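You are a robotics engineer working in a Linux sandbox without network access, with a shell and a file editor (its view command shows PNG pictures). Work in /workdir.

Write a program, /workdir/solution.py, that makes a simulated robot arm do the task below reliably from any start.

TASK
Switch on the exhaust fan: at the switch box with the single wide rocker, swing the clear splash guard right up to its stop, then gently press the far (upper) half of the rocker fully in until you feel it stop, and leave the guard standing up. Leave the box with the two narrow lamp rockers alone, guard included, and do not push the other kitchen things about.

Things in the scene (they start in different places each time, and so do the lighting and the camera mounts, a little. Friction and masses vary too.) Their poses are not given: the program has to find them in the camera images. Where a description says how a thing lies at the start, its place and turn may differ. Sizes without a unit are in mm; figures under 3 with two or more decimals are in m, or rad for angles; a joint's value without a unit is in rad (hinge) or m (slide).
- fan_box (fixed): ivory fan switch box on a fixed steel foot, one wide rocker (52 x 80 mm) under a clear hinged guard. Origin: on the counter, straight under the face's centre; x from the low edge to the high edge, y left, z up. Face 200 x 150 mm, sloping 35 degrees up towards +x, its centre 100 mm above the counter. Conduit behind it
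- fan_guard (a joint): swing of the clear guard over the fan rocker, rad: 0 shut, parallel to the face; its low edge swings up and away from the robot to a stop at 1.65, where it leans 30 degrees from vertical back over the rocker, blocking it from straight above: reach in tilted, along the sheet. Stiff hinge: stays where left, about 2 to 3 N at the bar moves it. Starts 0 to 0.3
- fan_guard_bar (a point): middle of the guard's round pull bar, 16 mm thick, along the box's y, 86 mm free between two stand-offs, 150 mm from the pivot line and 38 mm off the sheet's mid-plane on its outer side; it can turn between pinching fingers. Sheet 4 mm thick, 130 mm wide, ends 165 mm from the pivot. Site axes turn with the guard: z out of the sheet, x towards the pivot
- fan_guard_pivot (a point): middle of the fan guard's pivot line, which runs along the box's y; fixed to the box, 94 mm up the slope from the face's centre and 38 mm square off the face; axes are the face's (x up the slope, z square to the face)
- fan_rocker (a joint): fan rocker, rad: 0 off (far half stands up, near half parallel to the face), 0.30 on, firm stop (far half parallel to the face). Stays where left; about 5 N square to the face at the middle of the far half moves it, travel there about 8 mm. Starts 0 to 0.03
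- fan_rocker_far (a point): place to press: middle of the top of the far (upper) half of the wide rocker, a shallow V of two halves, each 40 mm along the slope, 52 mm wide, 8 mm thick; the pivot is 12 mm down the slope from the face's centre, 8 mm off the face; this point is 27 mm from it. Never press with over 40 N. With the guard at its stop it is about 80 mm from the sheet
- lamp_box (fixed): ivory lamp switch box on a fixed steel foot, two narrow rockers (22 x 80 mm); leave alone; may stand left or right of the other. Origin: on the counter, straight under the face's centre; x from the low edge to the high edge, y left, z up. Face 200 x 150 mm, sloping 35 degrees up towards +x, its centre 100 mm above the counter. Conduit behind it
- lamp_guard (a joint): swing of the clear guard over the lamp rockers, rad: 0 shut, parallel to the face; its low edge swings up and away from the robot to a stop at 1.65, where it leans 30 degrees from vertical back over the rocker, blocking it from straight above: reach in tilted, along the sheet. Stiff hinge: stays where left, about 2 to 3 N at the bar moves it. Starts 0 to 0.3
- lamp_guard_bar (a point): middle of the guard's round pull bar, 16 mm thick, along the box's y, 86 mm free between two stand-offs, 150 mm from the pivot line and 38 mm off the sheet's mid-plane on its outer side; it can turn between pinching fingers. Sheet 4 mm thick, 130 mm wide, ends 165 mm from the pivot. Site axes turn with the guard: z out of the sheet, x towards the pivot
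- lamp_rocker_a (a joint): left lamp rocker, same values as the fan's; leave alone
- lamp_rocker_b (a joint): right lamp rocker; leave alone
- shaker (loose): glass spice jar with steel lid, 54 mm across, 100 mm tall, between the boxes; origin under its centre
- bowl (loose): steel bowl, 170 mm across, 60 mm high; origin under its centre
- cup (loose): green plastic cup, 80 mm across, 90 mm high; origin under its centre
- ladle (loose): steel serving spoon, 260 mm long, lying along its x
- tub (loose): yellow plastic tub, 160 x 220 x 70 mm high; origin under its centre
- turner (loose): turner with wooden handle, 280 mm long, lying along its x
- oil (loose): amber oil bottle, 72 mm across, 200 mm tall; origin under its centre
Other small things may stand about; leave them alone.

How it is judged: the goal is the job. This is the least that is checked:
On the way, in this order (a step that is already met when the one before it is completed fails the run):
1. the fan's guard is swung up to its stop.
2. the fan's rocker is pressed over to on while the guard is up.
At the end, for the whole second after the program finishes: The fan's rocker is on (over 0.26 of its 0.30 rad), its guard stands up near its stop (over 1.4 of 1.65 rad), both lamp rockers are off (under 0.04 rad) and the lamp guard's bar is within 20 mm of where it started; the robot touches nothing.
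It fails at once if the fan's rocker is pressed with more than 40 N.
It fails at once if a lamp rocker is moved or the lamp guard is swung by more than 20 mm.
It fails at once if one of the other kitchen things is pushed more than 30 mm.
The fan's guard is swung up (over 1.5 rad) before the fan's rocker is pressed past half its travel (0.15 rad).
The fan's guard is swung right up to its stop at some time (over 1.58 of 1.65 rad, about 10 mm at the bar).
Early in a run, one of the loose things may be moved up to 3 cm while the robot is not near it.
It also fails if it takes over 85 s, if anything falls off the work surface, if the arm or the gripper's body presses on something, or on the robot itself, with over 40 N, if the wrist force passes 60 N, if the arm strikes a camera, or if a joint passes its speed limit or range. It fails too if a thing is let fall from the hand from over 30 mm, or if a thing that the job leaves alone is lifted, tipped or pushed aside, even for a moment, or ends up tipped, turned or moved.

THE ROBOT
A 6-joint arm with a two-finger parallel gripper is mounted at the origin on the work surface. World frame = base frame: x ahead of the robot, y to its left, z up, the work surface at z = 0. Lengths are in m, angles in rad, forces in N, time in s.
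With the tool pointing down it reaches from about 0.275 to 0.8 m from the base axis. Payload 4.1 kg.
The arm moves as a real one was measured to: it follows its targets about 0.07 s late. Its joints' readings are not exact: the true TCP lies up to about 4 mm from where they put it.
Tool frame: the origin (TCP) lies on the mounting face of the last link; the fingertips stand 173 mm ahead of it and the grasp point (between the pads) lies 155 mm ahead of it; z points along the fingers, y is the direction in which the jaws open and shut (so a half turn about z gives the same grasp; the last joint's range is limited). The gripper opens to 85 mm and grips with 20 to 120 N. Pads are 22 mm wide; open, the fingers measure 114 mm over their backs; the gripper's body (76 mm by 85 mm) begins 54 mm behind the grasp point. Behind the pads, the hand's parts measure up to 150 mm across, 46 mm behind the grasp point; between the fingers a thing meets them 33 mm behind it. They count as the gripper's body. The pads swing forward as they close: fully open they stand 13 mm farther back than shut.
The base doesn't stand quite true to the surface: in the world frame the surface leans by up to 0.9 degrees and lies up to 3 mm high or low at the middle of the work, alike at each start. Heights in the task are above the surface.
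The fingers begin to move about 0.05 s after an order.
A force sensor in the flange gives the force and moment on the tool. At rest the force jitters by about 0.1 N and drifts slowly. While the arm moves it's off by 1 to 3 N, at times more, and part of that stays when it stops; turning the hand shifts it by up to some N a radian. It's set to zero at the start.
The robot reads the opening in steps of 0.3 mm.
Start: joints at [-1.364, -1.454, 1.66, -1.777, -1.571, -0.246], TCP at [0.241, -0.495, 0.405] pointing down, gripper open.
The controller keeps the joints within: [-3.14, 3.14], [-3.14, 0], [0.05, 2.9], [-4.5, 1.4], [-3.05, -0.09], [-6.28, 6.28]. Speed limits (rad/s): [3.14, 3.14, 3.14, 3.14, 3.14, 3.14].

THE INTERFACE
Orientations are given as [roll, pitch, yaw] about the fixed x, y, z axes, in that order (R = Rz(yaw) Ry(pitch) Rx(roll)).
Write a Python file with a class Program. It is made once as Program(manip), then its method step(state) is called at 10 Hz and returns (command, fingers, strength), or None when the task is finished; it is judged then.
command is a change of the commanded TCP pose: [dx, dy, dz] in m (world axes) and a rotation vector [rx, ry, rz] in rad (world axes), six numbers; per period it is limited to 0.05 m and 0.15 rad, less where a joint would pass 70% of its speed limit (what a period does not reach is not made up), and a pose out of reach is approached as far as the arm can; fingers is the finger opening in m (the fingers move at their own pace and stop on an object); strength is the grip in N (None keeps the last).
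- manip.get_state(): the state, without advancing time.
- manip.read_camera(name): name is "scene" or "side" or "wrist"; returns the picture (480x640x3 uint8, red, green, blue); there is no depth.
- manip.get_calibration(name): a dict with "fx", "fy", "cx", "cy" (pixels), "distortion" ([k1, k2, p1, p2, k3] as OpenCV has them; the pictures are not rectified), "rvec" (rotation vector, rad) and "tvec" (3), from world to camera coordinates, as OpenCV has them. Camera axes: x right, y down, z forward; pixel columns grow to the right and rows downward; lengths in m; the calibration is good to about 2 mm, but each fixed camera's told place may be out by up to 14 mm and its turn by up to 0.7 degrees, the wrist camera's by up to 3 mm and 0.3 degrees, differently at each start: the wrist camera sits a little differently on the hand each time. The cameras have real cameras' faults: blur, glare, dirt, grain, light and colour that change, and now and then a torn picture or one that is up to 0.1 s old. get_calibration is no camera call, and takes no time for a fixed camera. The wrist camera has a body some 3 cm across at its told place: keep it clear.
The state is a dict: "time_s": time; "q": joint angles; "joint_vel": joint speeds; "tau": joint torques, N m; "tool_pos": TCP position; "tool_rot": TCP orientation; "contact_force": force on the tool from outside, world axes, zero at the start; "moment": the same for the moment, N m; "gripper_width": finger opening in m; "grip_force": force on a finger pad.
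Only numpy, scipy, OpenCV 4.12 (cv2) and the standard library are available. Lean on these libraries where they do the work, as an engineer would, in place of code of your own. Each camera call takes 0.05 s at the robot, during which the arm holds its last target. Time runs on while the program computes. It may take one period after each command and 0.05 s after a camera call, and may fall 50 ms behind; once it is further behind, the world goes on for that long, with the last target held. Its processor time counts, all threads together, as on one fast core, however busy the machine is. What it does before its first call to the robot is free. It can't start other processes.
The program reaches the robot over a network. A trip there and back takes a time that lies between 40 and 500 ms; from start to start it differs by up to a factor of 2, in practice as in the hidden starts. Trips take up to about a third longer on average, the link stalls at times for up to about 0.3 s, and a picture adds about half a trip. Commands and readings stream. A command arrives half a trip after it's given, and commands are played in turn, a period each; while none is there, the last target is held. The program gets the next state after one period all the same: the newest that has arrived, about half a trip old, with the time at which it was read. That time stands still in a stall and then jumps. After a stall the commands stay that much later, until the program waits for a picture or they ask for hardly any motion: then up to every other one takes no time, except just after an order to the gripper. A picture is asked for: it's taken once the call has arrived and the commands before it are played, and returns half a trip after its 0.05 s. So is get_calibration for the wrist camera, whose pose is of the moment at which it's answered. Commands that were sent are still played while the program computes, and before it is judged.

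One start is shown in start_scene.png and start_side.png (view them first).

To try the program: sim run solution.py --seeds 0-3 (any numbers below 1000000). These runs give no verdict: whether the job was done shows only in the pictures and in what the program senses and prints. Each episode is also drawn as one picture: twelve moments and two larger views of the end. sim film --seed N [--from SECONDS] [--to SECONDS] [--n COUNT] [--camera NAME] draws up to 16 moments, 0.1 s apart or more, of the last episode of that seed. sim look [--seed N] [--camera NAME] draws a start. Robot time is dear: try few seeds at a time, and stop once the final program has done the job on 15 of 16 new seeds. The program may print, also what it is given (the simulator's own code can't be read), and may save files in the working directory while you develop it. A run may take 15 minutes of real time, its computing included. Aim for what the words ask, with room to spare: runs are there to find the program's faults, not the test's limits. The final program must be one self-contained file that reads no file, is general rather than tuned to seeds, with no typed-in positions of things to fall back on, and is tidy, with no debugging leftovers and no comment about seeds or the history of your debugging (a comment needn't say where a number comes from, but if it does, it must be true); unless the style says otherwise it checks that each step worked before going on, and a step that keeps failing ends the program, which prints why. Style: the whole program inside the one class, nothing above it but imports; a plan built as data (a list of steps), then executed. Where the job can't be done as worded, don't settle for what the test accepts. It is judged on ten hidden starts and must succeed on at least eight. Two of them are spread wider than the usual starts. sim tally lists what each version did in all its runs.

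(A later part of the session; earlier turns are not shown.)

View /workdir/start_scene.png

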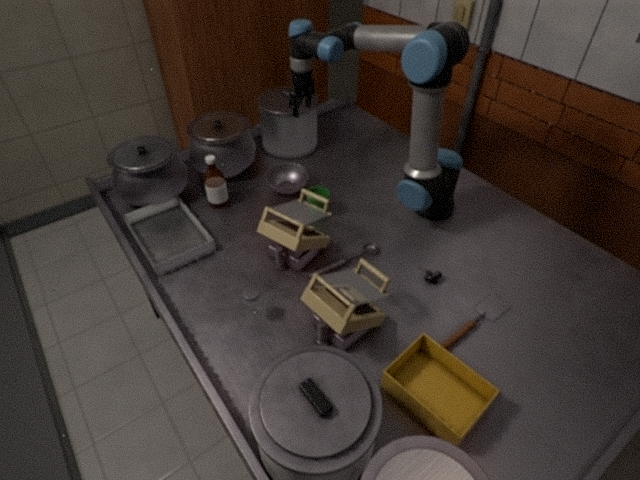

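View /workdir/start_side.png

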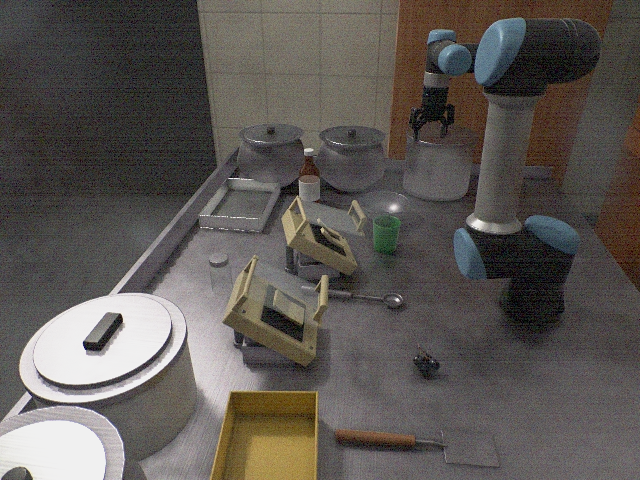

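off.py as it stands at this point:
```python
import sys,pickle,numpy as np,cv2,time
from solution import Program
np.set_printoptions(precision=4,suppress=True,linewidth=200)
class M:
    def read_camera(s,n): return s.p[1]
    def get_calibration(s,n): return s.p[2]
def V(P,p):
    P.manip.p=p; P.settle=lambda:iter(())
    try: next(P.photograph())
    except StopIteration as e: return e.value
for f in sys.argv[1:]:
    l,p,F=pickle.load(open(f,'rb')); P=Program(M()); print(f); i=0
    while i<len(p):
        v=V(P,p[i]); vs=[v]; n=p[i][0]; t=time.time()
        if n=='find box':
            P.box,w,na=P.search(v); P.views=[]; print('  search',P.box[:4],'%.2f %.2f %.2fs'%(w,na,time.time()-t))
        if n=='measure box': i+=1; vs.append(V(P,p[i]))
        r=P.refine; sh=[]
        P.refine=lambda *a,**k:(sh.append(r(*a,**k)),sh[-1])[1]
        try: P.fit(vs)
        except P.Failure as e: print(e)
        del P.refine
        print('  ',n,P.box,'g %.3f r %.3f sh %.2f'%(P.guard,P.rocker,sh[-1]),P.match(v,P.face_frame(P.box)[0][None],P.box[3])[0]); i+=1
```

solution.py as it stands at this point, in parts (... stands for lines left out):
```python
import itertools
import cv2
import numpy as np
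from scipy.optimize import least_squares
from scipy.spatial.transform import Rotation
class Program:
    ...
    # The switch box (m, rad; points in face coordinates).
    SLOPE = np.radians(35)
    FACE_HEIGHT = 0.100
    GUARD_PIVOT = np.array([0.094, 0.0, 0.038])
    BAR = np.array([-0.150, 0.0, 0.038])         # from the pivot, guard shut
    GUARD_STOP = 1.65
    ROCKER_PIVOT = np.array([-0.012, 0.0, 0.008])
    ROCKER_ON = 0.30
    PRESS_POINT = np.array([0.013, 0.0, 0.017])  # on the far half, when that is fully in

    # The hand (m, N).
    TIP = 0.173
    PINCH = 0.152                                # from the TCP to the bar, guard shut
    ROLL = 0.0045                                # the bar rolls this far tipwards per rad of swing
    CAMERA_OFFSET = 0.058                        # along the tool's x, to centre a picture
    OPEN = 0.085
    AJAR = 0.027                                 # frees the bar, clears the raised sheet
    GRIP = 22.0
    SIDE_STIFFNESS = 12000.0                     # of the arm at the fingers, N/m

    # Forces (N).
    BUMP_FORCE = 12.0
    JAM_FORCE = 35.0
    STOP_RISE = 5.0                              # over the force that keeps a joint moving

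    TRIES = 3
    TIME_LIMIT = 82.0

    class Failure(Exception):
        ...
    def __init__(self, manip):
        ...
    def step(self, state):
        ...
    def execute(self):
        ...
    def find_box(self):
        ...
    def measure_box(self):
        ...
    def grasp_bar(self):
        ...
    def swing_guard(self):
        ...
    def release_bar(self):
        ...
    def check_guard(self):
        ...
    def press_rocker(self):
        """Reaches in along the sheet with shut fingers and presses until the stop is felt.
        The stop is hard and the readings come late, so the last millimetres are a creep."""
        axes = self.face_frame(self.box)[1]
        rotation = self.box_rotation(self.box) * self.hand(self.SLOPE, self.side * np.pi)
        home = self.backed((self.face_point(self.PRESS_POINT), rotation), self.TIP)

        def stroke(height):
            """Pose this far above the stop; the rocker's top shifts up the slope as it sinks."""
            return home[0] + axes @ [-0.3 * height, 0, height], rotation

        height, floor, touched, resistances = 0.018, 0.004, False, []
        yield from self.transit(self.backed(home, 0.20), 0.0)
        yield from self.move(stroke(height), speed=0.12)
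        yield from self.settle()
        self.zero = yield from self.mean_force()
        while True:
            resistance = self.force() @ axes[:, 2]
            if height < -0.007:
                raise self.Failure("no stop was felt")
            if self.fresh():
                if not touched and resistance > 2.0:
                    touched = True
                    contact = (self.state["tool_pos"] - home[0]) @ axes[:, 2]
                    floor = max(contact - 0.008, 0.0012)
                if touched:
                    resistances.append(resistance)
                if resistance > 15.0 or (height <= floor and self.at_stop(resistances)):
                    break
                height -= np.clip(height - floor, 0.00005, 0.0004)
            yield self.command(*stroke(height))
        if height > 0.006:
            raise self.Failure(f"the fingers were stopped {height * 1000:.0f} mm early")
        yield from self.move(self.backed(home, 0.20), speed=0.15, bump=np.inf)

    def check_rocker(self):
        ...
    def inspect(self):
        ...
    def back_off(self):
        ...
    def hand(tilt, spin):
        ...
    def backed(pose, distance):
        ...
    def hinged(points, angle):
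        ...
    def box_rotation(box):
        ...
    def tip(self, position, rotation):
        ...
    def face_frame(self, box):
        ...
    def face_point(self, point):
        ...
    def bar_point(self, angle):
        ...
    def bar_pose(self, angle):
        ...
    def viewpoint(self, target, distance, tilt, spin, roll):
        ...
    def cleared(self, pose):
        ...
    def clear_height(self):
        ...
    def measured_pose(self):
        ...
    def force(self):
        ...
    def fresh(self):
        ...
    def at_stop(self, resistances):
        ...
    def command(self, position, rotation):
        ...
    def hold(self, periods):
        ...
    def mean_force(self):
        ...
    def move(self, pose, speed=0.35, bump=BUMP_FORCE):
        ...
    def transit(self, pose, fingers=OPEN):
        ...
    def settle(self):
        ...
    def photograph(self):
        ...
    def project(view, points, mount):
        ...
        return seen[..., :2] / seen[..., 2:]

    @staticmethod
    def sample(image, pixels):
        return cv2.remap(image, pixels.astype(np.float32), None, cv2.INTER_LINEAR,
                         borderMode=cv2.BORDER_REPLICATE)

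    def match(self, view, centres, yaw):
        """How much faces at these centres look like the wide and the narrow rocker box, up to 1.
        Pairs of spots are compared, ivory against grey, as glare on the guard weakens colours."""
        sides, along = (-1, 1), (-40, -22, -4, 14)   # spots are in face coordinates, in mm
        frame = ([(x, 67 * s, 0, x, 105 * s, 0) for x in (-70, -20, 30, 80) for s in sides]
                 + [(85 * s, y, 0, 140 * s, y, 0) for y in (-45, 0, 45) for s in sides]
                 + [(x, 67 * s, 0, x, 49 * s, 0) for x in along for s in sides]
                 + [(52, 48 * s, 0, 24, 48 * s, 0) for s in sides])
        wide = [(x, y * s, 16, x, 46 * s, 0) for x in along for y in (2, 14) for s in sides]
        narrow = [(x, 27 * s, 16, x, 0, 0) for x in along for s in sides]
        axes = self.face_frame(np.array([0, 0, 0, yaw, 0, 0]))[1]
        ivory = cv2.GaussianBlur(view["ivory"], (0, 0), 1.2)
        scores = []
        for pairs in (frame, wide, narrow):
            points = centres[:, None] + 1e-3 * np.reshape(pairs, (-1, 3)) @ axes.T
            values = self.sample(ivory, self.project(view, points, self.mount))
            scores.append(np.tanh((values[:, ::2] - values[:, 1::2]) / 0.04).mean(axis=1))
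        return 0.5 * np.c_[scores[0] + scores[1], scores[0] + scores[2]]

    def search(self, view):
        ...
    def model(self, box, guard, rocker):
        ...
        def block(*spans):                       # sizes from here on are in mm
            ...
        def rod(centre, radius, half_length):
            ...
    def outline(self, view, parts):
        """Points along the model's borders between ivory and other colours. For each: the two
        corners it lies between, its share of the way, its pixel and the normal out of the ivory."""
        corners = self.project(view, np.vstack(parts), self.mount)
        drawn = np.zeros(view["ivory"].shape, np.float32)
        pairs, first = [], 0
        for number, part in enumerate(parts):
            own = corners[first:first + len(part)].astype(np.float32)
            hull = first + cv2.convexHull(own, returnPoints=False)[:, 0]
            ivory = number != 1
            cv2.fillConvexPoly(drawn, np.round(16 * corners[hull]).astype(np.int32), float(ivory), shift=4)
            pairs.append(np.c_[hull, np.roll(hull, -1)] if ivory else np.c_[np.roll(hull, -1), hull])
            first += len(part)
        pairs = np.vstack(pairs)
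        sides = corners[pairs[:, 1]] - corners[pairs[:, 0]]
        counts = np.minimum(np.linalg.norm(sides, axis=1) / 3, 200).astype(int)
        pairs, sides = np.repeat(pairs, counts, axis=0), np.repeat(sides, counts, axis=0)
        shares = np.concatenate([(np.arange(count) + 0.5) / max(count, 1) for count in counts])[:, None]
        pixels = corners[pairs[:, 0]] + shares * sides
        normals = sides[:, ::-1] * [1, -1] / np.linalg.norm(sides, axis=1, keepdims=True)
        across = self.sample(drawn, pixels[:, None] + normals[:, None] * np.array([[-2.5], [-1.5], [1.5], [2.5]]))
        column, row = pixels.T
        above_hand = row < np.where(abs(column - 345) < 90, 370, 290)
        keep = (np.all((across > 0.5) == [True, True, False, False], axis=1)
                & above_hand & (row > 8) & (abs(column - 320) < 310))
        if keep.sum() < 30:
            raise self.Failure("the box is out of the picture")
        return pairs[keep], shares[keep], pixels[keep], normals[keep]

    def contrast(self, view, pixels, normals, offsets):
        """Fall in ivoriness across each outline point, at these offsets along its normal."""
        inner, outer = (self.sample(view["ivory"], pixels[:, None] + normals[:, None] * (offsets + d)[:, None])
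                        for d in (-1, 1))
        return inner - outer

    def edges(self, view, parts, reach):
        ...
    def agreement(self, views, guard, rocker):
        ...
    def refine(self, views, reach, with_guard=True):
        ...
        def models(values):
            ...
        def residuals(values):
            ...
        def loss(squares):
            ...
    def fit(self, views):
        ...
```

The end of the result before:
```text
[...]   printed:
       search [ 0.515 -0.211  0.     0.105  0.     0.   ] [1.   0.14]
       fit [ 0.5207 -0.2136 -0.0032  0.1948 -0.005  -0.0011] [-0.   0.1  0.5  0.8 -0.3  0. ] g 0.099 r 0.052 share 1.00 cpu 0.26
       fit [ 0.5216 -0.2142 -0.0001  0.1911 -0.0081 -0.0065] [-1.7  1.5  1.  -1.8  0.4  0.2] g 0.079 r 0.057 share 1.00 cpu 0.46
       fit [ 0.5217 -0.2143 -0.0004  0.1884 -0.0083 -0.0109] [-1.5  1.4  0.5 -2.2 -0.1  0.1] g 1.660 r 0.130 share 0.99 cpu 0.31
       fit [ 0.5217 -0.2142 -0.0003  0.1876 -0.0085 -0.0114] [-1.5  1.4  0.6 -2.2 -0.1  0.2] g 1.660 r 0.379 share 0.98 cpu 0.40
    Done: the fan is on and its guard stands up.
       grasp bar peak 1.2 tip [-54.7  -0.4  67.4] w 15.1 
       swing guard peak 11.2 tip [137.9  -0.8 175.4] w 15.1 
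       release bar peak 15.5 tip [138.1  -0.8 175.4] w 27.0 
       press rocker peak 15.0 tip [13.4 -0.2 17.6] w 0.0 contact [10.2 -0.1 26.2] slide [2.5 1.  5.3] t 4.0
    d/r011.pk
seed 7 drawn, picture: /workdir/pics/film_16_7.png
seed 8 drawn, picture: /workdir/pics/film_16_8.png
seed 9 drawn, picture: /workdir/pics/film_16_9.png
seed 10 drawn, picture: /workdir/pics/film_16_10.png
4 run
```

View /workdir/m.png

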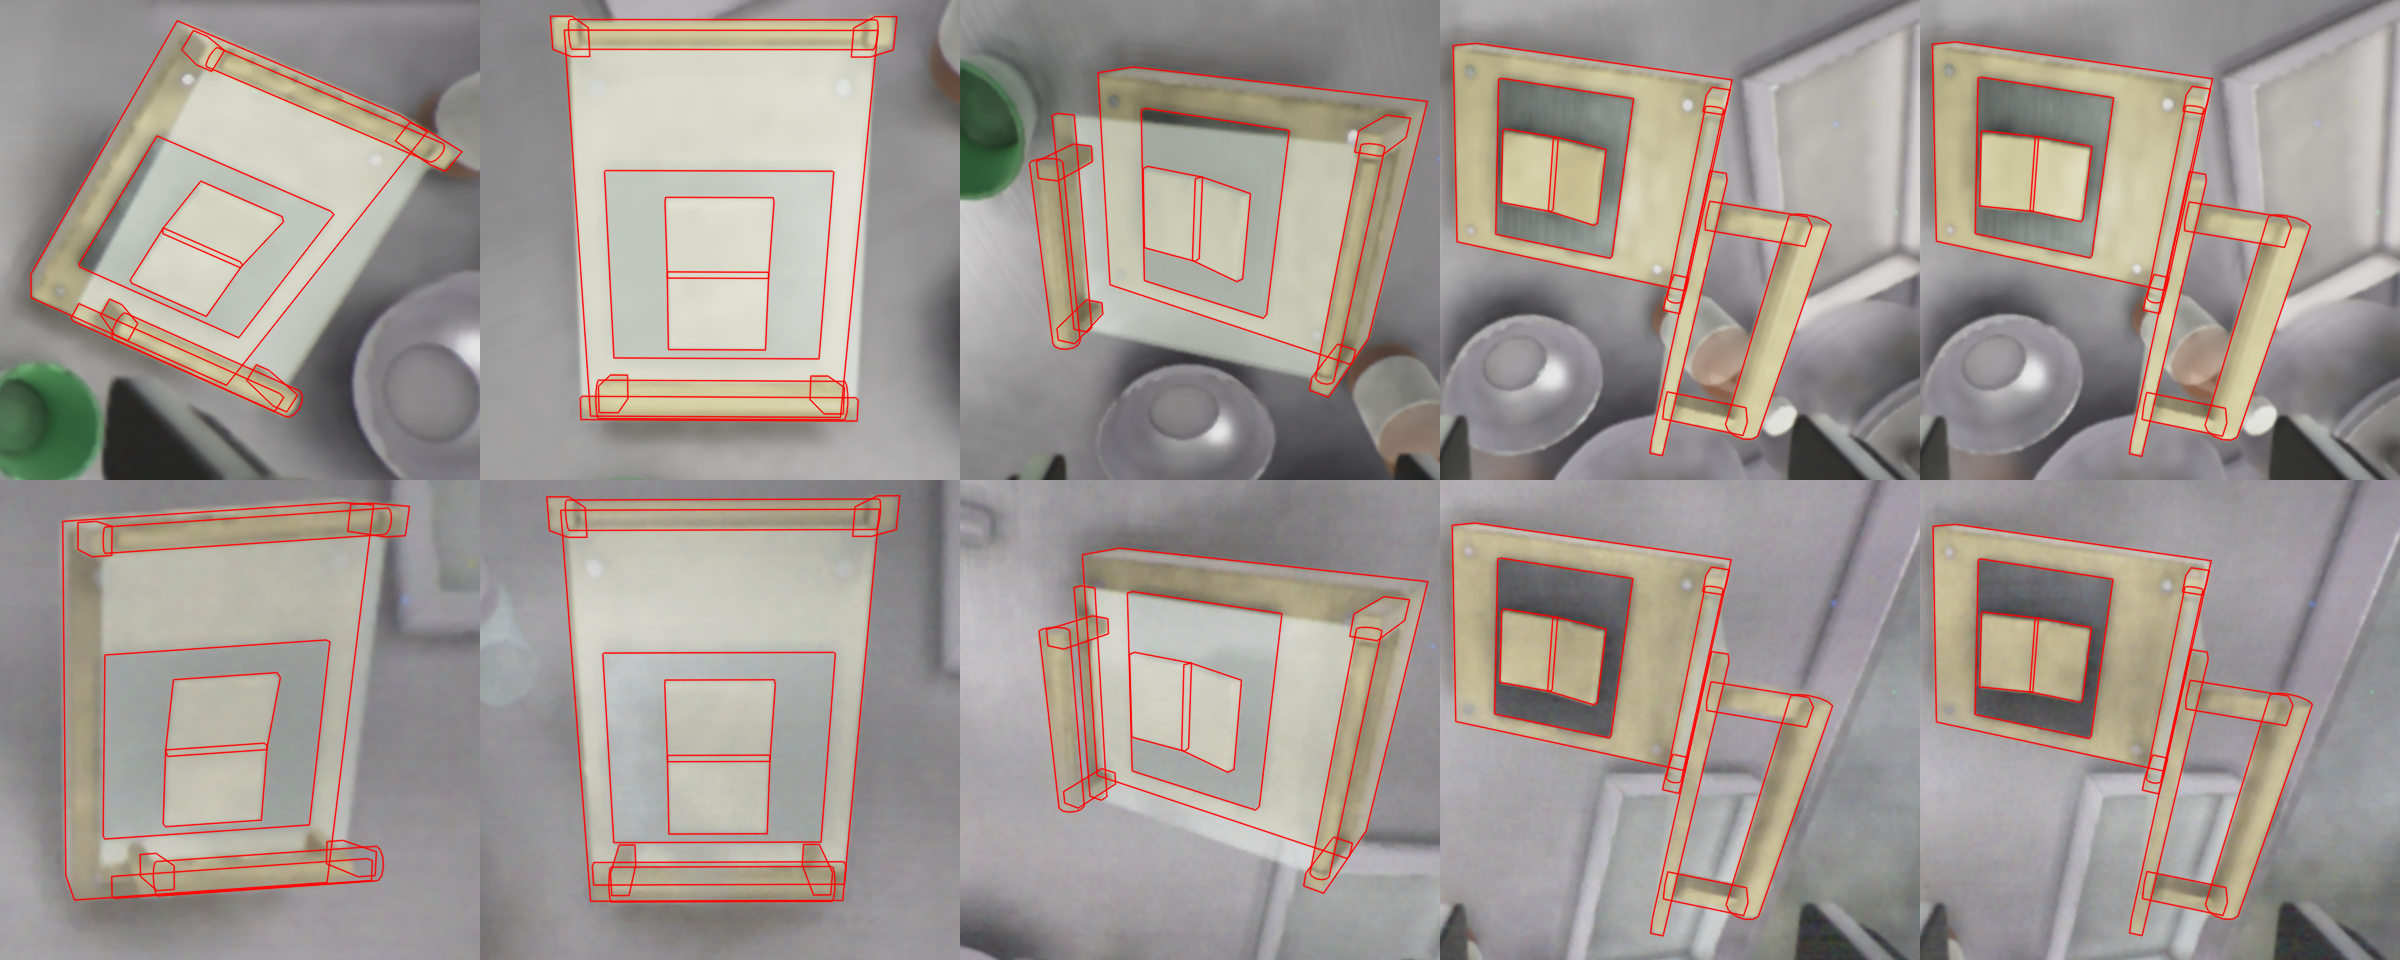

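```bash
cd /workdir; cat > ed.py <<'E'
s=open('solution.py').read()
def rep(a,b):
    global s
    assert s.count(a)==1,a
    s=s.replace(a,b)
def between(a,b,new):
    global s
    i=s.index(a); j=s.index(b,i); s=s[:i]+new+s[j:]
rep("0.013, 0.0, 0.017])  #","0.013, 0.0, 0.0175])  #")
rep("height, floor, touched, resistances = 0.018, 0.004, False, []","height = untouched = 0.018\n        creep_from, resistances = 0.004, []")
between("                if not touched and","            yield self.command(*stroke","""                if resistances or resistance > self.TOUCH_FORCE:
                    resistances.append(resistance)
                    creep_from = max(untouched - self.ROCKER_TRAVEL, 0.001)
                else:
                    untouched = (self.state["tool_pos"] - home[0]) @ axes[:, 2]
                if resistance > self.PRESS_LIMIT or (height <= creep_from and self.at_stop(resistances)):
                    break
                height -= np.clip(height - creep_from, 0.00005, 0.0004)
""")
rep("    ROCKER_ON = 0.30\n","    ROCKER_ON = 0.30\n    ROCKER_TRAVEL = 0.008\n")
rep("    BUMP_FORCE = 12.0\n","    TOUCH_FORCE = 2.0\n    BUMP_FORCE = 12.0\n    PRESS_LIMIT = 15.0\n")
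rep("""        across = self.sample(drawn, pixels[:, None] + normals[:, None] * np.array([[-2.5], [-1.5], [1.5], [2.5]]))
""","""        across = self.profiles(drawn, pixels, normals, np.array([-2.5, -1.5, 1.5, 2.5]))
""")
between("        inner, outer = (","    def edges",'''        return (self.profiles(view["ivory"], pixels, normals, offsets - 1)
                - self.profiles(view["ivory"], pixels, normals, offsets + 1))

''')
rep("    def match(self",'''    def profiles(self, image, pixels, normals, offsets):
        return self.sample(image, pixels[:, None] + normals[:, None] * offsets[:, None])

    def match(self''')
open('solution.py','w').write(s)
E
python3 ed.py; python3 off.py d/r014.pk; sed -n 1,345p solution.py
```

```bash
cd /workdir; sim run solution.py --seeds 100-107
```

```text
d/r014.pk
  search [ 0.5194 -0.2244  0.      0.1047] 0.97 0.07 1.34s
   find box [ 0.5297 -0.2276 -0.0002  0.176  -0.0053 -0.0021] g 0.147 r 0.012 sh 1.00 [0.9531 0.1536]
   measure box [ 0.5297 -0.2239  0.0001  0.1726 -0.0062 -0.0048] g 0.144 r -0.001 sh 1.00 [0.9963 0.0173]
   look at guard [ 0.5294 -0.2237  0.0007  0.1718 -0.0091 -0.0093] g 1.656 r 0.029 sh 1.00 [0.9964 0.0417]
   look at result [ 0.5293 -0.2237  0.0008  0.1718 -0.0097 -0.0095] g 1.657 r 0.298 sh 1.00 [0.9995 0.0588]
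import itertools

import cv2
import numpy as np
from scipy.optimize import least_squares
from scipy.spatial.transform import Rotation


class Program:
    """Raises the guard of the fan's switch box and presses its wide rocker.

    The box is found and measured by fitting its outline to wrist camera pictures; the
    guard's stop and the rocker's stop are found by force.

    Face coordinates: origin at the face's centre, x up the slope, y left, z off the face.
    A pose is a pair: TCP position and Rotation, both in the world frame.
    """

    # The switch box (m, rad; points in face coordinates).
    SLOPE = np.radians(35)
    FACE_HEIGHT = 0.100
    GUARD_PIVOT = np.array([0.094, 0.0, 0.038])
    BAR = np.array([-0.150, 0.0, 0.038])         # from the pivot, guard shut
    GUARD_STOP = 1.65
    ROCKER_PIVOT = np.array([-0.012, 0.0, 0.008])
    ROCKER_ON = 0.30
    ROCKER_TRAVEL = 0.008
    PRESS_POINT = np.array([0.013, 0.0, 0.0175])  # on the far half, when that is fully in

    # The hand (m, N).
    TIP = 0.173
    PINCH = 0.152                                # from the TCP to the bar, guard shut
    ROLL = 0.0045                                # the bar rolls this far tipwards per rad of swing
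    CAMERA_OFFSET = 0.058                        # along the tool's x, to centre a picture
    OPEN = 0.085
    AJAR = 0.027                                 # frees the bar, clears the raised sheet
    GRIP = 22.0
    SIDE_STIFFNESS = 12000.0                     # of the arm at the fingers, N/m

    # Forces (N).
    TOUCH_FORCE = 2.0
    BUMP_FORCE = 12.0
    PRESS_LIMIT = 15.0
    JAM_FORCE = 35.0
    STOP_RISE = 5.0                              # over the force that keeps a joint moving

    TRIES = 3
    TIME_LIMIT = 82.0

    class Failure(Exception):
        """A step did not work; the message says why."""

    def __init__(self, manip):
        self.manip = manip
        self.state = None
        self.position = self.rotation = None     # the commanded pose
        self.fingers = self.OPEN
        self.zero = np.zeros(3)                  # force reading with nothing touched
        self.last_time = -1.0
        self.box = None                          # x, y, z, yaw, pitch and roll of the box
        self.mount = np.zeros(6)                 # correction to the wrist camera's told pose
        self.guard = self.rocker = 0.0
        self.views = []
        self.side = 1.0                          # side of the box that the camera works from

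        # Each step: its name, its action, and the step to go on from if it fails.
        # An action that moves the robot is a generator of commands.
        self.plan = [
            ("find box", self.find_box, "find box"),
            ("measure box", self.measure_box, "find box"),
            ("grasp bar", self.grasp_bar, "measure box"),
            ("swing guard", self.swing_guard, "measure box"),
            ("release bar", self.release_bar, "release bar"),
            ("look at guard", self.inspect, "look at guard"),
            ("check guard", self.check_guard, "grasp bar"),
            ("press rocker", self.press_rocker, "look at guard"),
            ("look at result", self.inspect, "look at result"),
            ("check guard again", self.check_guard, "grasp bar"),
            ("check rocker", self.check_rocker, "press rocker"),
        ]
        self.failures = {name: 0 for name, _, _ in self.plan}
        self.commands = self.execute()

    # ------------------------------------------------------------------ execution

    def step(self, state):
        self.state = state
        if self.position is None:
            self.position, self.rotation = self.measured_pose()
        if state["time_s"] > self.TIME_LIMIT:
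            print("Giving up: out of time.")
            return None
        return next(self.commands, None)

    def execute(self):
        names = [name for name, _, _ in self.plan]
        index = 0
        while index < len(self.plan):
            name, action, resume = self.plan[index]
            try:
                yield from action() or ()
                index += 1
            except self.Failure as failure:
                self.failures[name] += 1
                print(f"Step '{name}' failed: {failure}.")
                yield from self.back_off()
                if self.failures[name] >= self.TRIES:
                    print(f"Giving up: '{name}' failed {self.TRIES} times.")
                    return
                index = names.index(resume)
        print("Done: the fan is on and its guard stands up.")

    # ------------------------------------------------------------------ steps

    def find_box(self):
        """Looks over the counter and picks the box with the wide rocker."""
        bearing = (0.0, -0.35, 0.35)[sum(self.failures.values()) % 3]
        heading = Rotation.from_euler("z", bearing)
        self.fingers = self.OPEN
        yield from self.move((heading.apply([0.38, 0.0, 0.60]), heading * self.hand(0.40, 0.0)))
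        view = yield from self.photograph()
        self.box, wide, narrow = self.search(view)
        if wide < 0.6 or wide < narrow + 0.15:
            raise self.Failure(f"no box with one wide rocker in sight (match {wide:.2f})")
        self.side = 1.0 if self.box[1] < 0 else -1.0
        self.views = []
        self.fit([view])
        self.views = []                          # too distant to count beside the close views

    def measure_box(self):
        """Fits box and guard to two close pictures, from the front and from one side."""
        views = []
        for tilt, spin, roll in ((0.45, 0.0, 0.0), (0.05, 0.5 * np.pi, 0.35)):
            yield from self.transit(self.viewpoint([0.0, 0.0, 0.03], 0.38, tilt, spin, roll))
            views.append((yield from self.photograph()))
        self.fit(views)
        wide, narrow = self.match(views[0], self.face_frame(self.box)[0][None], self.box[3])[0]
        if wide < narrow + 0.15:
            raise self.Failure("seen from close by, the box has no wide rocker")

    def grasp_bar(self):
        """Pinches the middle of the bar and centres the hand on it."""
        pose = self.bar_pose(self.guard)
        opening = np.interp(self.guard, (0.5, 1.3), (0.046, self.AJAR))
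        yield from self.transit(self.backed(pose, 0.05), opening)
        yield from self.move(pose, speed=0.05, bump=8.0)
        yield from self.settle()
        self.zero = yield from self.mean_force()
        for opening in (*np.linspace(self.AJAR, 0.012, 8), 0.0):
            self.fingers = opening
            yield from self.hold(1)
        yield from self.hold(7)
        width = self.state["gripper_width"]
        if not 0.011 < width < 0.021:
            raise self.Failure(f"the fingers shut to {width * 1000:.0f} mm, not on the bar")
        jaws = self.rotation.apply([0, 1, 0])
        shift = jaws * (self.force() @ jaws) / self.SIDE_STIFFNESS
        yield from self.move((self.position + shift, self.rotation), bump=self.JAM_FORCE)

    def swing_guard(self):
        """Carries the bar round its pivot, giving way along the radius, until the stop is felt."""
        angle, rate, resistances = self.guard, 0.0, []
        offset = self.position - self.bar_pose(angle)[0]
        axes = self.face_frame(self.box)[1]
        while True:
            position, rotation = self.measured_pose()
            radial = position + rotation.apply([0, 0, self.PINCH]) - self.face_point(self.GUARD_PIVOT)
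            radial /= np.linalg.norm(radial)
            if self.state["gripper_width"] < 0.008:
                raise self.Failure("the bar slipped out of the fingers")
            if np.linalg.norm(self.force()) > self.JAM_FORCE:
                raise self.Failure(f"the guard jammed at {angle:.2f} rad")
            if angle > self.GUARD_STOP + 0.12:
                raise self.Failure("no stop was felt")
            if self.fresh():
                if angle > self.GUARD_STOP - 0.3:
                    resistances.append(self.force() @ np.cross(radial, axes[:, 1]))
                if angle > self.GUARD_STOP - 0.05 and self.at_stop(resistances):
                    return
                rate = min(rate + 0.004, np.clip(0.2 * (self.GUARD_STOP - 0.02 - angle), 0.0012, 0.025))
                angle += rate
                self.guard = min(angle, self.GUARD_STOP)
                offset += 0.14 * radial * (self.force() @ radial) / self.SIDE_STIFFNESS
            position, rotation = self.bar_pose(angle)
            yield self.command(position + offset, rotation)

    def release_bar(self):
        """Opens only a little, as one finger is between the bar and the sheet, and lifts off."""
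        self.fingers = self.AJAR
        yield from self.hold(10)
        if self.state["gripper_width"] < self.AJAR - 0.004:
            raise self.Failure("the fingers did not open")
        yield from self.move(self.backed((self.position, self.rotation), 0.042), speed=0.07)

    def check_guard(self):
        if self.guard < self.GUARD_STOP - 0.06:
            raise self.Failure(f"the guard stands at only {self.guard:.2f} rad")

    def press_rocker(self):
        """Reaches in along the sheet with shut fingers and presses until the stop is felt.
        The stop is hard and the readings come late, so the last millimetres are a creep."""
        axes = self.face_frame(self.box)[1]
        rotation = self.box_rotation(self.box) * self.hand(self.SLOPE, self.side * np.pi)
        home = self.backed((self.face_point(self.PRESS_POINT), rotation), self.TIP)

        def stroke(height):
            """Pose this far above the stop; the rocker's top shifts up the slope as it sinks."""
            return home[0] + axes @ [-0.3 * height, 0, height], rotation

        height = untouched = 0.018
        creep_from, resistances = 0.004, []
        yield from self.transit(self.backed(home, 0.20), 0.0)
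        yield from self.move(stroke(height), speed=0.12)
        yield from self.settle()
        self.zero = yield from self.mean_force()
        while True:
            resistance = self.force() @ axes[:, 2]
            if height < -0.007:
                raise self.Failure("no stop was felt")
            if self.fresh():
                if resistances or resistance > self.TOUCH_FORCE:
                    resistances.append(resistance)
                    creep_from = max(untouched - self.ROCKER_TRAVEL, 0.001)
                else:
                    untouched = (self.state["tool_pos"] - home[0]) @ axes[:, 2]
                if resistance > self.PRESS_LIMIT or (height <= creep_from and self.at_stop(resistances)):
                    break
                height -= np.clip(height - creep_from, 0.00005, 0.0004)
            yield self.command(*stroke(height))
        if height > 0.006:
            raise self.Failure(f"the fingers were stopped {height * 1000:.0f} mm early")
        yield from self.move(self.backed(home, 0.20), speed=0.15, bump=np.inf)

    def check_rocker(self):
        if self.rocker < 0.65 * self.ROCKER_ON:
            raise self.Failure(f"the rocker stands at only {self.rocker:.2f} rad")

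    def inspect(self):
        """Measures guard and rocker from above and to one side, where both can be seen."""
        yield from self.transit(self.viewpoint([0.03, 0.0, 0.04], 0.42, 0.35, 0.5 * np.pi, 0.30))
        view = yield from self.photograph()
        self.fit([view])

    def back_off(self):
        """Lets go and draws the hand back along its axis, if it is down at the box."""
        if self.box is None or self.tip(self.position, self.rotation)[2] > self.clear_height():
            return
        if self.fingers < self.AJAR and self.state["gripper_width"] > 0.008:
            self.fingers = self.AJAR
            yield from self.hold(6)
        yield from self.move(self.cleared((self.position, self.rotation)), speed=0.1, bump=np.inf)

    # ------------------------------------------------------------------ geometry

    @staticmethod
    def hand(tilt, spin):
        """Tool pointing down, tilted towards +x; spin turns the camera from +x towards +y."""
        return Rotation.from_euler("YXZ", [-tilt, np.pi, -spin])

    @staticmethod
    def backed(pose, distance):
        return pose[0] - pose[1].apply([0, 0, distance]), pose[1]

    @staticmethod
    def hinged(points, angle):
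        """Points turned about the face's y axis, as the guard and the rocker turn."""
        c, s = np.cos(angle), np.sin(angle)
        return points @ np.array([[c, 0, -s], [0, 1, 0], [s, 0, c]])

    @staticmethod
    def box_rotation(box):
        return Rotation.from_euler("ZYX", box[3:])

    def tip(self, position, rotation):
        return position + rotation.apply([0, 0, self.TIP])

    def face_frame(self, box):
        """The face's centre and its axes (as columns) in the world."""
        axes = self.box_rotation(box) * Rotation.from_euler("y", -self.SLOPE)
        return box[:3] + [0, 0, self.FACE_HEIGHT], axes.as_matrix()

    def face_point(self, point):
        origin, axes = self.face_frame(self.box)
        return origin + axes @ point

    def bar_point(self, angle):
        return self.face_point(self.GUARD_PIVOT + self.hinged(self.BAR, angle))

    def bar_pose(self, angle):
        """Hand on the bar: about square to the shut sheet, upright at the stop."""
        tilt = 0.52 * (1 - angle / self.GUARD_STOP)
        rotation = self.box_rotation(self.box) * self.hand(tilt, self.side * 0.5 * np.pi)
        return self.backed((self.bar_point(angle), rotation), self.PINCH + self.ROLL * angle)

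    def viewpoint(self, target, distance, tilt, spin, roll):
        """Pose, clear of the guard, that shows a point of the box above the fingers."""
        rotation = (self.box_rotation(self.box) * Rotation.from_euler("x", -self.side * roll)
                    * self.hand(tilt, self.side * spin))
        position = self.face_point(target) - rotation.apply([self.CAMERA_OFFSET, 0, distance])
        return self.cleared((position, rotation))

    def cleared(self, pose):
        """The pose, drawn back along the tool's axis until the fingertips are at a clear height."""
        lack = max(self.clear_height() - self.tip(*pose)[2], 0.0)
        return self.backed(pose, lack / -pose[1].apply([0, 0, 1])[2])

    def clear_height(self):
        """Height at which the fingertips pass over the box and its guard."""
        return max(self.bar_point(self.guard)[2] + 0.025, 0.24)

    # ------------------------------------------------------------------ motion

    def measured_pose(self):
        return np.array(self.state["tool_pos"]), Rotation.from_euler("xyz", self.state["tool_rot"])

    def force(self):
        return self.state["contact_force"] - self.zero

    def fresh(self):
        """False while the link stalls and the readings stand still."""
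        fresh = self.state["time_s"] > self.last_time
        self.last_time = self.state["time_s"]
        return fresh

    def at_stop(self, resistances):
        """Whether the last two readings stand clearly above those of the joint's free travel."""
        return len(resistances) > 4 and min(resistances[-2:]) > np.median(resistances) + self.STOP_RISE

    def command(self, position, rotation):
        change = np.r_[position - self.position, (rotation * self.rotation.inv()).as_rotvec()]
        self.position, self.rotation = position, rotation
        return change, self.fingers, self.GRIP

    def hold(self, periods):
        for _ in range(periods):
            yield self.command(self.position, self.rotation)

    def mean_force(self):
        readings = []
        for _ in range(3):
            readings.append(self.state["contact_force"])
            yield from self.hold(1)
        return np.mean(readings, axis=0)

    def move(self, pose, speed=0.35, bump=BUMP_FORCE):
```

```text
seed 100: ran (54.71 s, 2.92 s of it while the program computed)
  peaks (forces smoothed over 0.04 s; joint_speed as a share of its limit): {'wrist_N': 16.31, 'joint_speed': 0.42}
  printed:
    Done: the fan is on and its guard stands up.
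seed 101: ran (54.66 s, 3.08 s of it while the program computed)
  peaks (forces smoothed over 0.04 s; joint_speed as a share of its limit): {'wrist_N': 17.87, 'joint_speed': 0.44}
  printed:
    Done: the fan is on and its guard stands up.
seed 102: ran (53.62 s, 2.76 s of it while the program computed)
  peaks (forces smoothed over 0.04 s; joint_speed as a share of its limit): {'wrist_N': 16.22, 'joint_speed': 0.45}
  printed:
    Done: the fan is on and its guard stands up.
seed 103: ran (64.13 s, 3.22 s of it while the program computed)
  peaks (forces smoothed over 0.04 s; joint_speed as a share of its limit): {'wrist_N': 24.61, 'joint_speed': 0.46}
  printed:
    Done: the fan is on and its guard stands up.
seed 104: ran (52.59 s, 2.72 s of it while the program computed)
  peaks (forces smoothed over 0.04 s; joint_speed as a share of its limit): {'wrist_N': 18.18, 'joint_speed': 0.42}
  printed:
    Done: the fan is on and its guard stands up.
seed 105: ran (55.33 s, 2.78 s of it while the program computed)
  peaks (forces smoothed over 0.04 s; joint_speed as a share of its limit): {'wrist_N': 20.42, 'joint_speed': 0.42}
  printed:
    Done: the fan is on and its guard stands up.
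seed 106: ran (57.38 s, 2.74 s of it while the program computed)
  peaks (forces smoothed over 0.04 s; joint_speed as a share of its limit): {'wrist_N': 18.45, 'joint_speed': 0.45}
  printed:
    Done: the fan is on and its guard stands up.
seed 107: ran (53.92 s, 2.77 s of it while the program computed)
  peaks (forces smoothed over 0.04 s; joint_speed as a share of its limit): {'wrist_N': 16.41, 'joint_speed': 0.42}
  printed:
    Done: the fan is on and its guard stands up.
seed 100 drawn, picture: /workdir/pics/film_24_100.png
seed 101 drawn, picture: /workdir/pics/film_24_101.png
seed 102 drawn, picture: /workdir/pics/film_24_102.png
seed 103 drawn, picture: /workdir/pics/film_24_103.png
seed 104 drawn, picture: /workdir/pics/film_24_104.png
seed 105 drawn, picture: /workdir/pics/film_24_105.png
seed 106 drawn, picture: /workdir/pics/film_24_106.png
seed 107 drawn, picture: /workdir/pics/film_24_107.png
8 run
```

View /workdir/pics/film_24_103.png

```bash
cd /workdir; sim run solution.py --seeds 108-115 | grep -v printed
```

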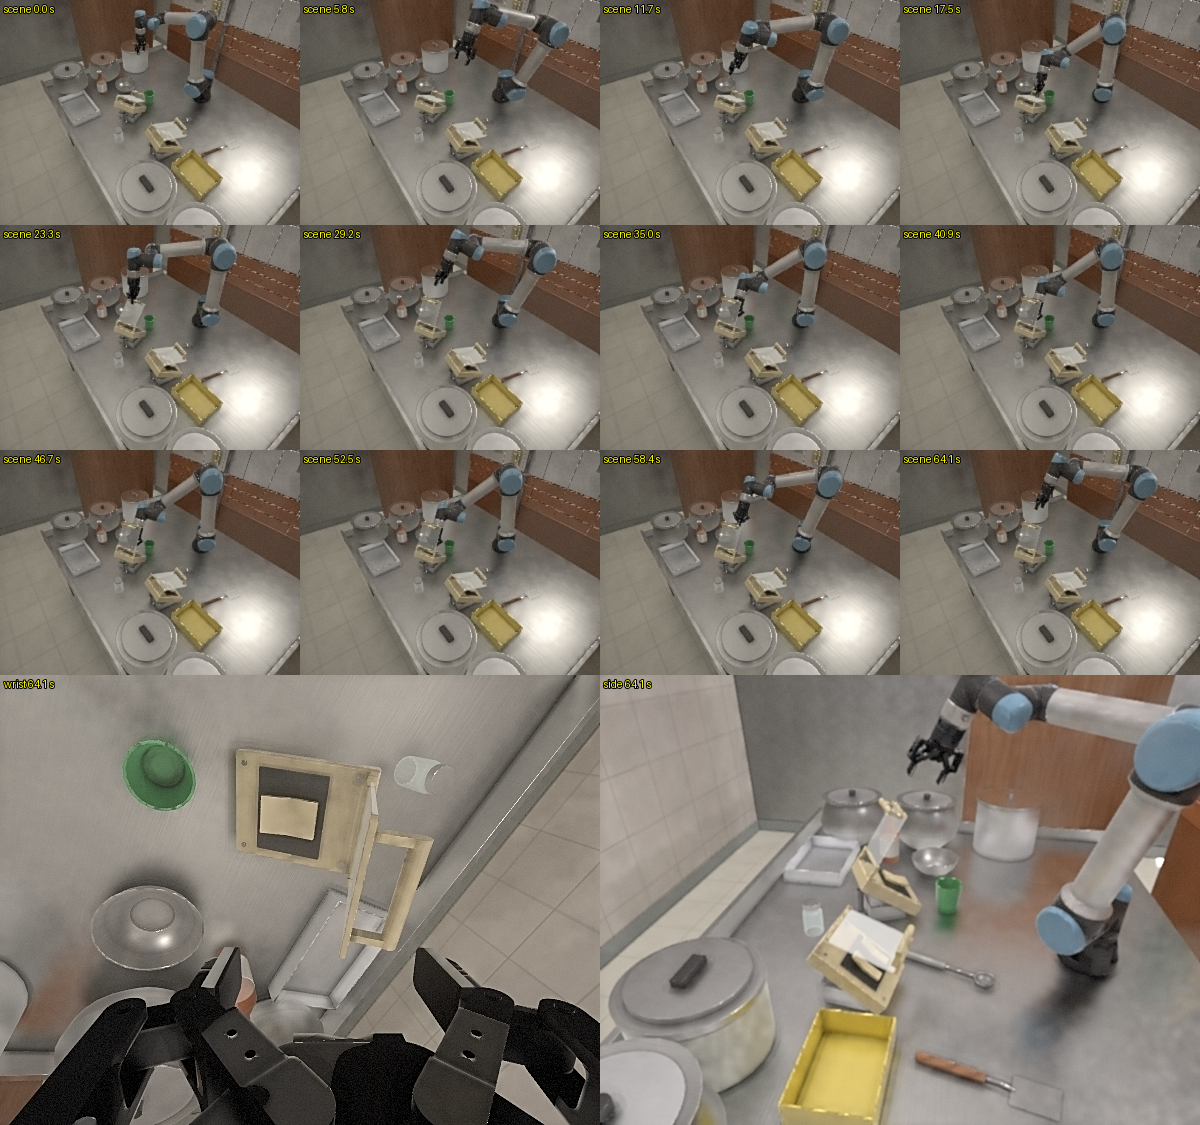

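```text
seed 108: ran (53.69 s, 2.77 s of it while the program computed)
  peaks (forces smoothed over 0.04 s; joint_speed as a share of its limit): {'wrist_N': 18.66, 'joint_speed': 0.41}
    Done: the fan is on and its guard stands up.
seed 109: ran (53.83 s, 2.92 s of it while the program computed)
  peaks (forces smoothed over 0.04 s; joint_speed as a share of its limit): {'wrist_N': 16.24, 'joint_speed': 0.42}
    Done: the fan is on and its guard stands up.
seed 110: ran (57.08 s, 2.92 s of it while the program computed)
  peaks (forces smoothed over 0.04 s; joint_speed as a share of its limit): {'wrist_N': 21.71, 'joint_speed': 0.46}
    Done: the fan is on and its guard stands up.
seed 111: ran (51.95 s, 2.85 s of it while the program computed)
  peaks (forces smoothed over 0.04 s; joint_speed as a share of its limit): {'wrist_N': 17.65, 'joint_speed': 0.42}
    Done: the fan is on and its guard stands up.
seed 112: ran (52.49 s, 2.88 s of it while the program computed)
  peaks (forces smoothed over 0.04 s; joint_speed as a share of its limit): {'wrist_N': 19.11, 'joint_speed': 0.41}
    Done: the fan is on and its guard stands up.
seed 113: ran (55.64 s, 2.75 s of it while the program computed)
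  peaks (forces smoothed over 0.04 s; joint_speed as a share of its limit): {'wrist_N': 16.85, 'joint_speed': 0.42}
    Done: the fan is on and its guard stands up.
seed 114: ran (54.83 s, 2.87 s of it while the program computed)
  peaks (forces smoothed over 0.04 s; joint_speed as a share of its limit): {'wrist_N': 16.19, 'joint_speed': 0.47}
    Done: the fan is on and its guard stands up.
seed 115: ran (51.24 s, 2.92 s of it while the program computed)
  peaks (forces smoothed over 0.04 s; joint_speed as a share of its limit): {'wrist_N': 19.96, 'joint_speed': 0.46}
    Done: the fan is on and its guard stands up.
seed 108 drawn, picture: /workdir/pics/film_32_108.png
seed 109 drawn, picture: /workdir/pics/film_32_109.png
seed 110 drawn, picture: /workdir/pics/film_32_110.png
seed 111 drawn, picture: /workdir/pics/film_32_111.png
seed 112 drawn, picture: /workdir/pics/film_32_112.png
seed 113 drawn, picture: /workdir/pics/film_32_113.png
seed 114 drawn, picture: /workdir/pics/film_32_114.png
seed 115 drawn, picture: /workdir/pics/film_32_115.png
8 run
```

```bash
cd /workdir; python3 -c "
import cv2,numpy as np,glob
t=[]
for s in range(100,116):
    a=cv2.imread(glob.glob(f'pics/film_*_{s}.png')[0])
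    w=a[705:985,200:460]; sd=cv2.resize(a[770:1070,760:1010],(233,280))
    b=np.hstack([w,sd]).copy(); cv2.putText(b,str(s),(4,18),0,.6,(0,0,255),2); t.append(b)
cv2.imwrite('m.png',np.vstack([np.hstack(t[i:i+4]) for i in range(0,16,4)]))"; sim tally; grep -n -i 'seed\|debug\|open(' solution.py
```

View /workdir/m.png

```text
version 1, probe.py: 1 runs, on seeds 1; peak wrist force 0 N, highest fall 0 mm, largest shift of a thing to be left alone 0 mm
version 2, probe.py: 2 runs, on seeds 1-2; peak wrist force 3 N, highest fall 0 mm, largest shift of a thing to be left alone 0 mm
version 3, dev.py: 1 runs, on seeds 1; peak wrist force 31 N, highest fall 0 mm, largest shift of a thing to be left alone 0 mm
version 4, dev.py: 4 runs, on seeds 2-5; peak wrist force 40 N, highest fall 0 mm, largest shift of a thing to be left alone 0 mm
version 5, dev.py: 4 runs, on seeds 3-6; peak wrist force 19 N, highest fall 0 mm, largest shift of a thing to be left alone 0 mm
version 6, dev.py: 4 runs, on seeds 7-10; peak wrist force 18 N, highest fall 0 mm, largest shift of a thing to be left alone 0 mm
version 7, solution.py as it stands: 16 runs, on seeds 100-115; peak wrist force 25 N, highest fall 0 mm, largest shift of a thing to be left alone 0 mm
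```

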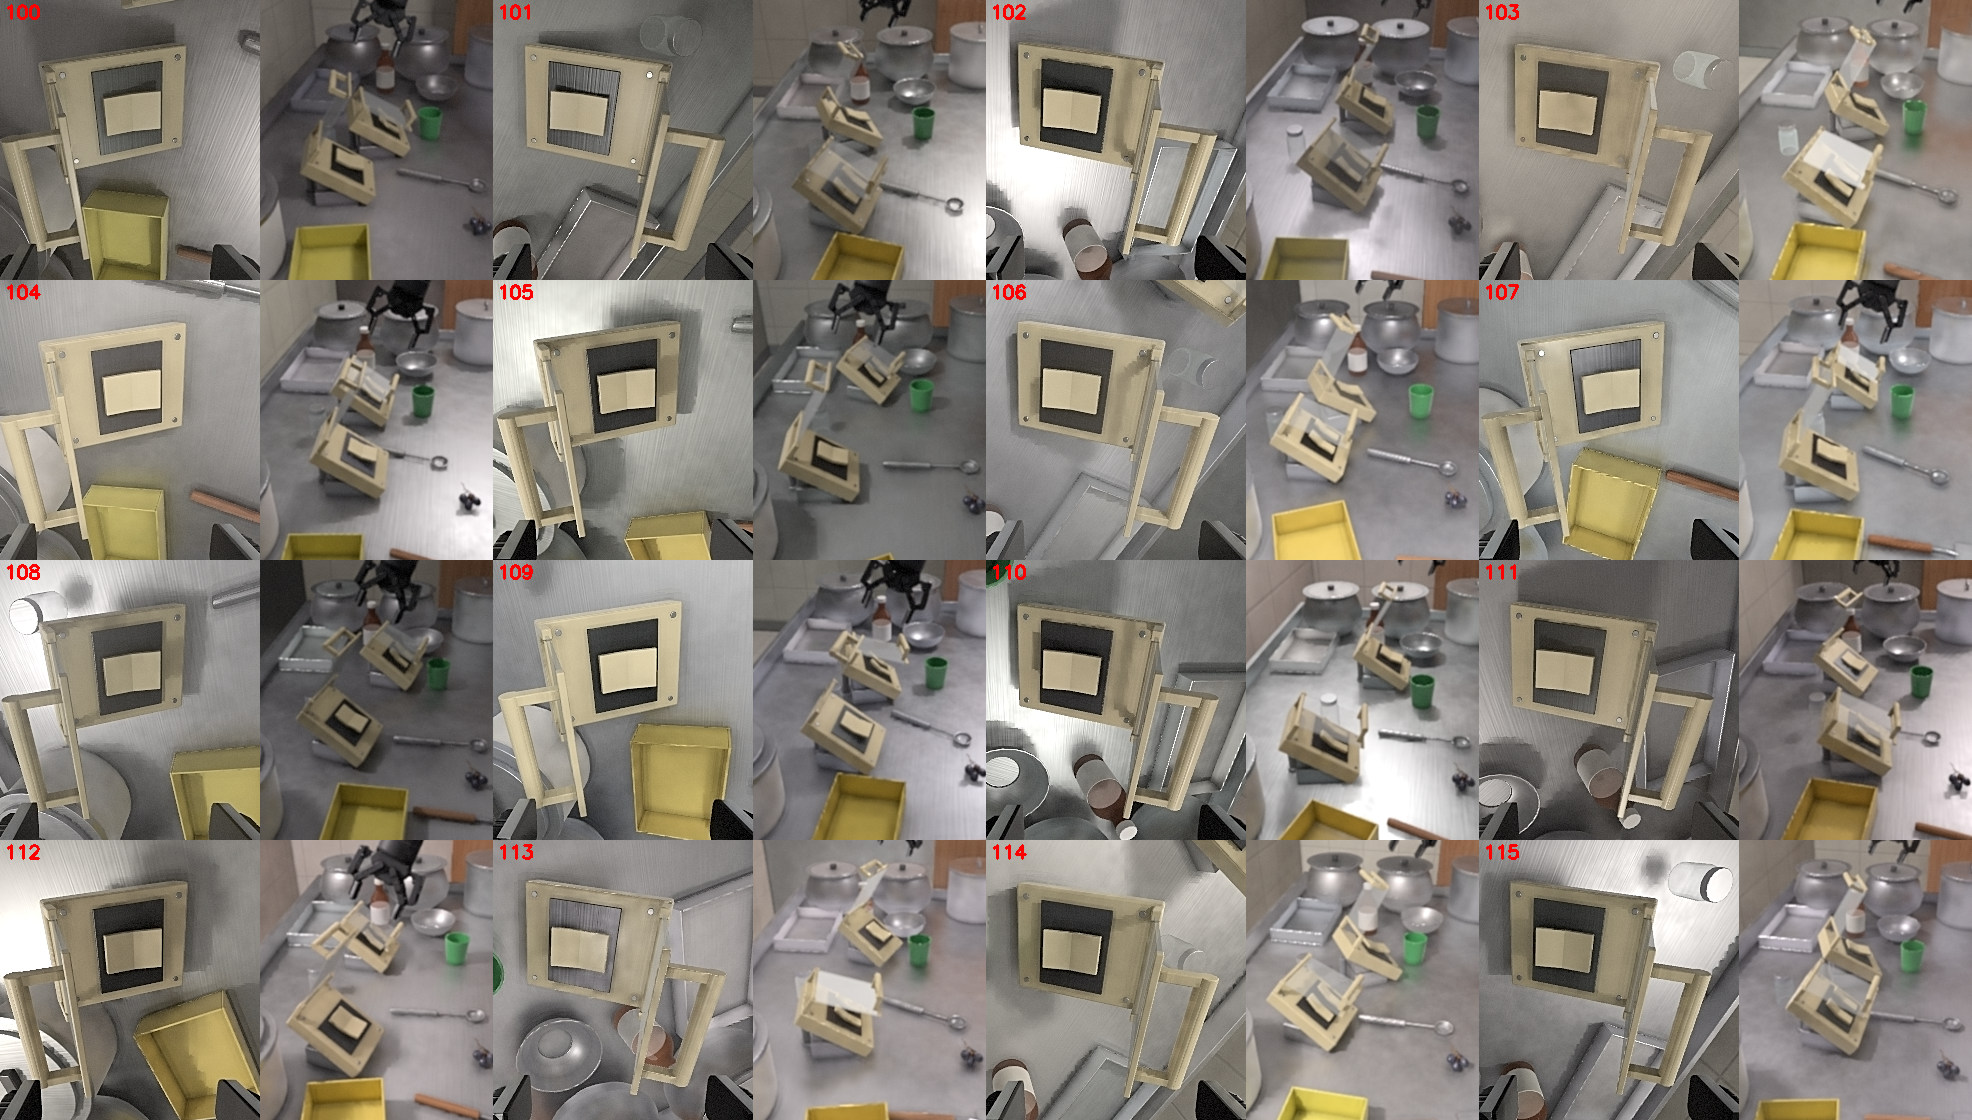

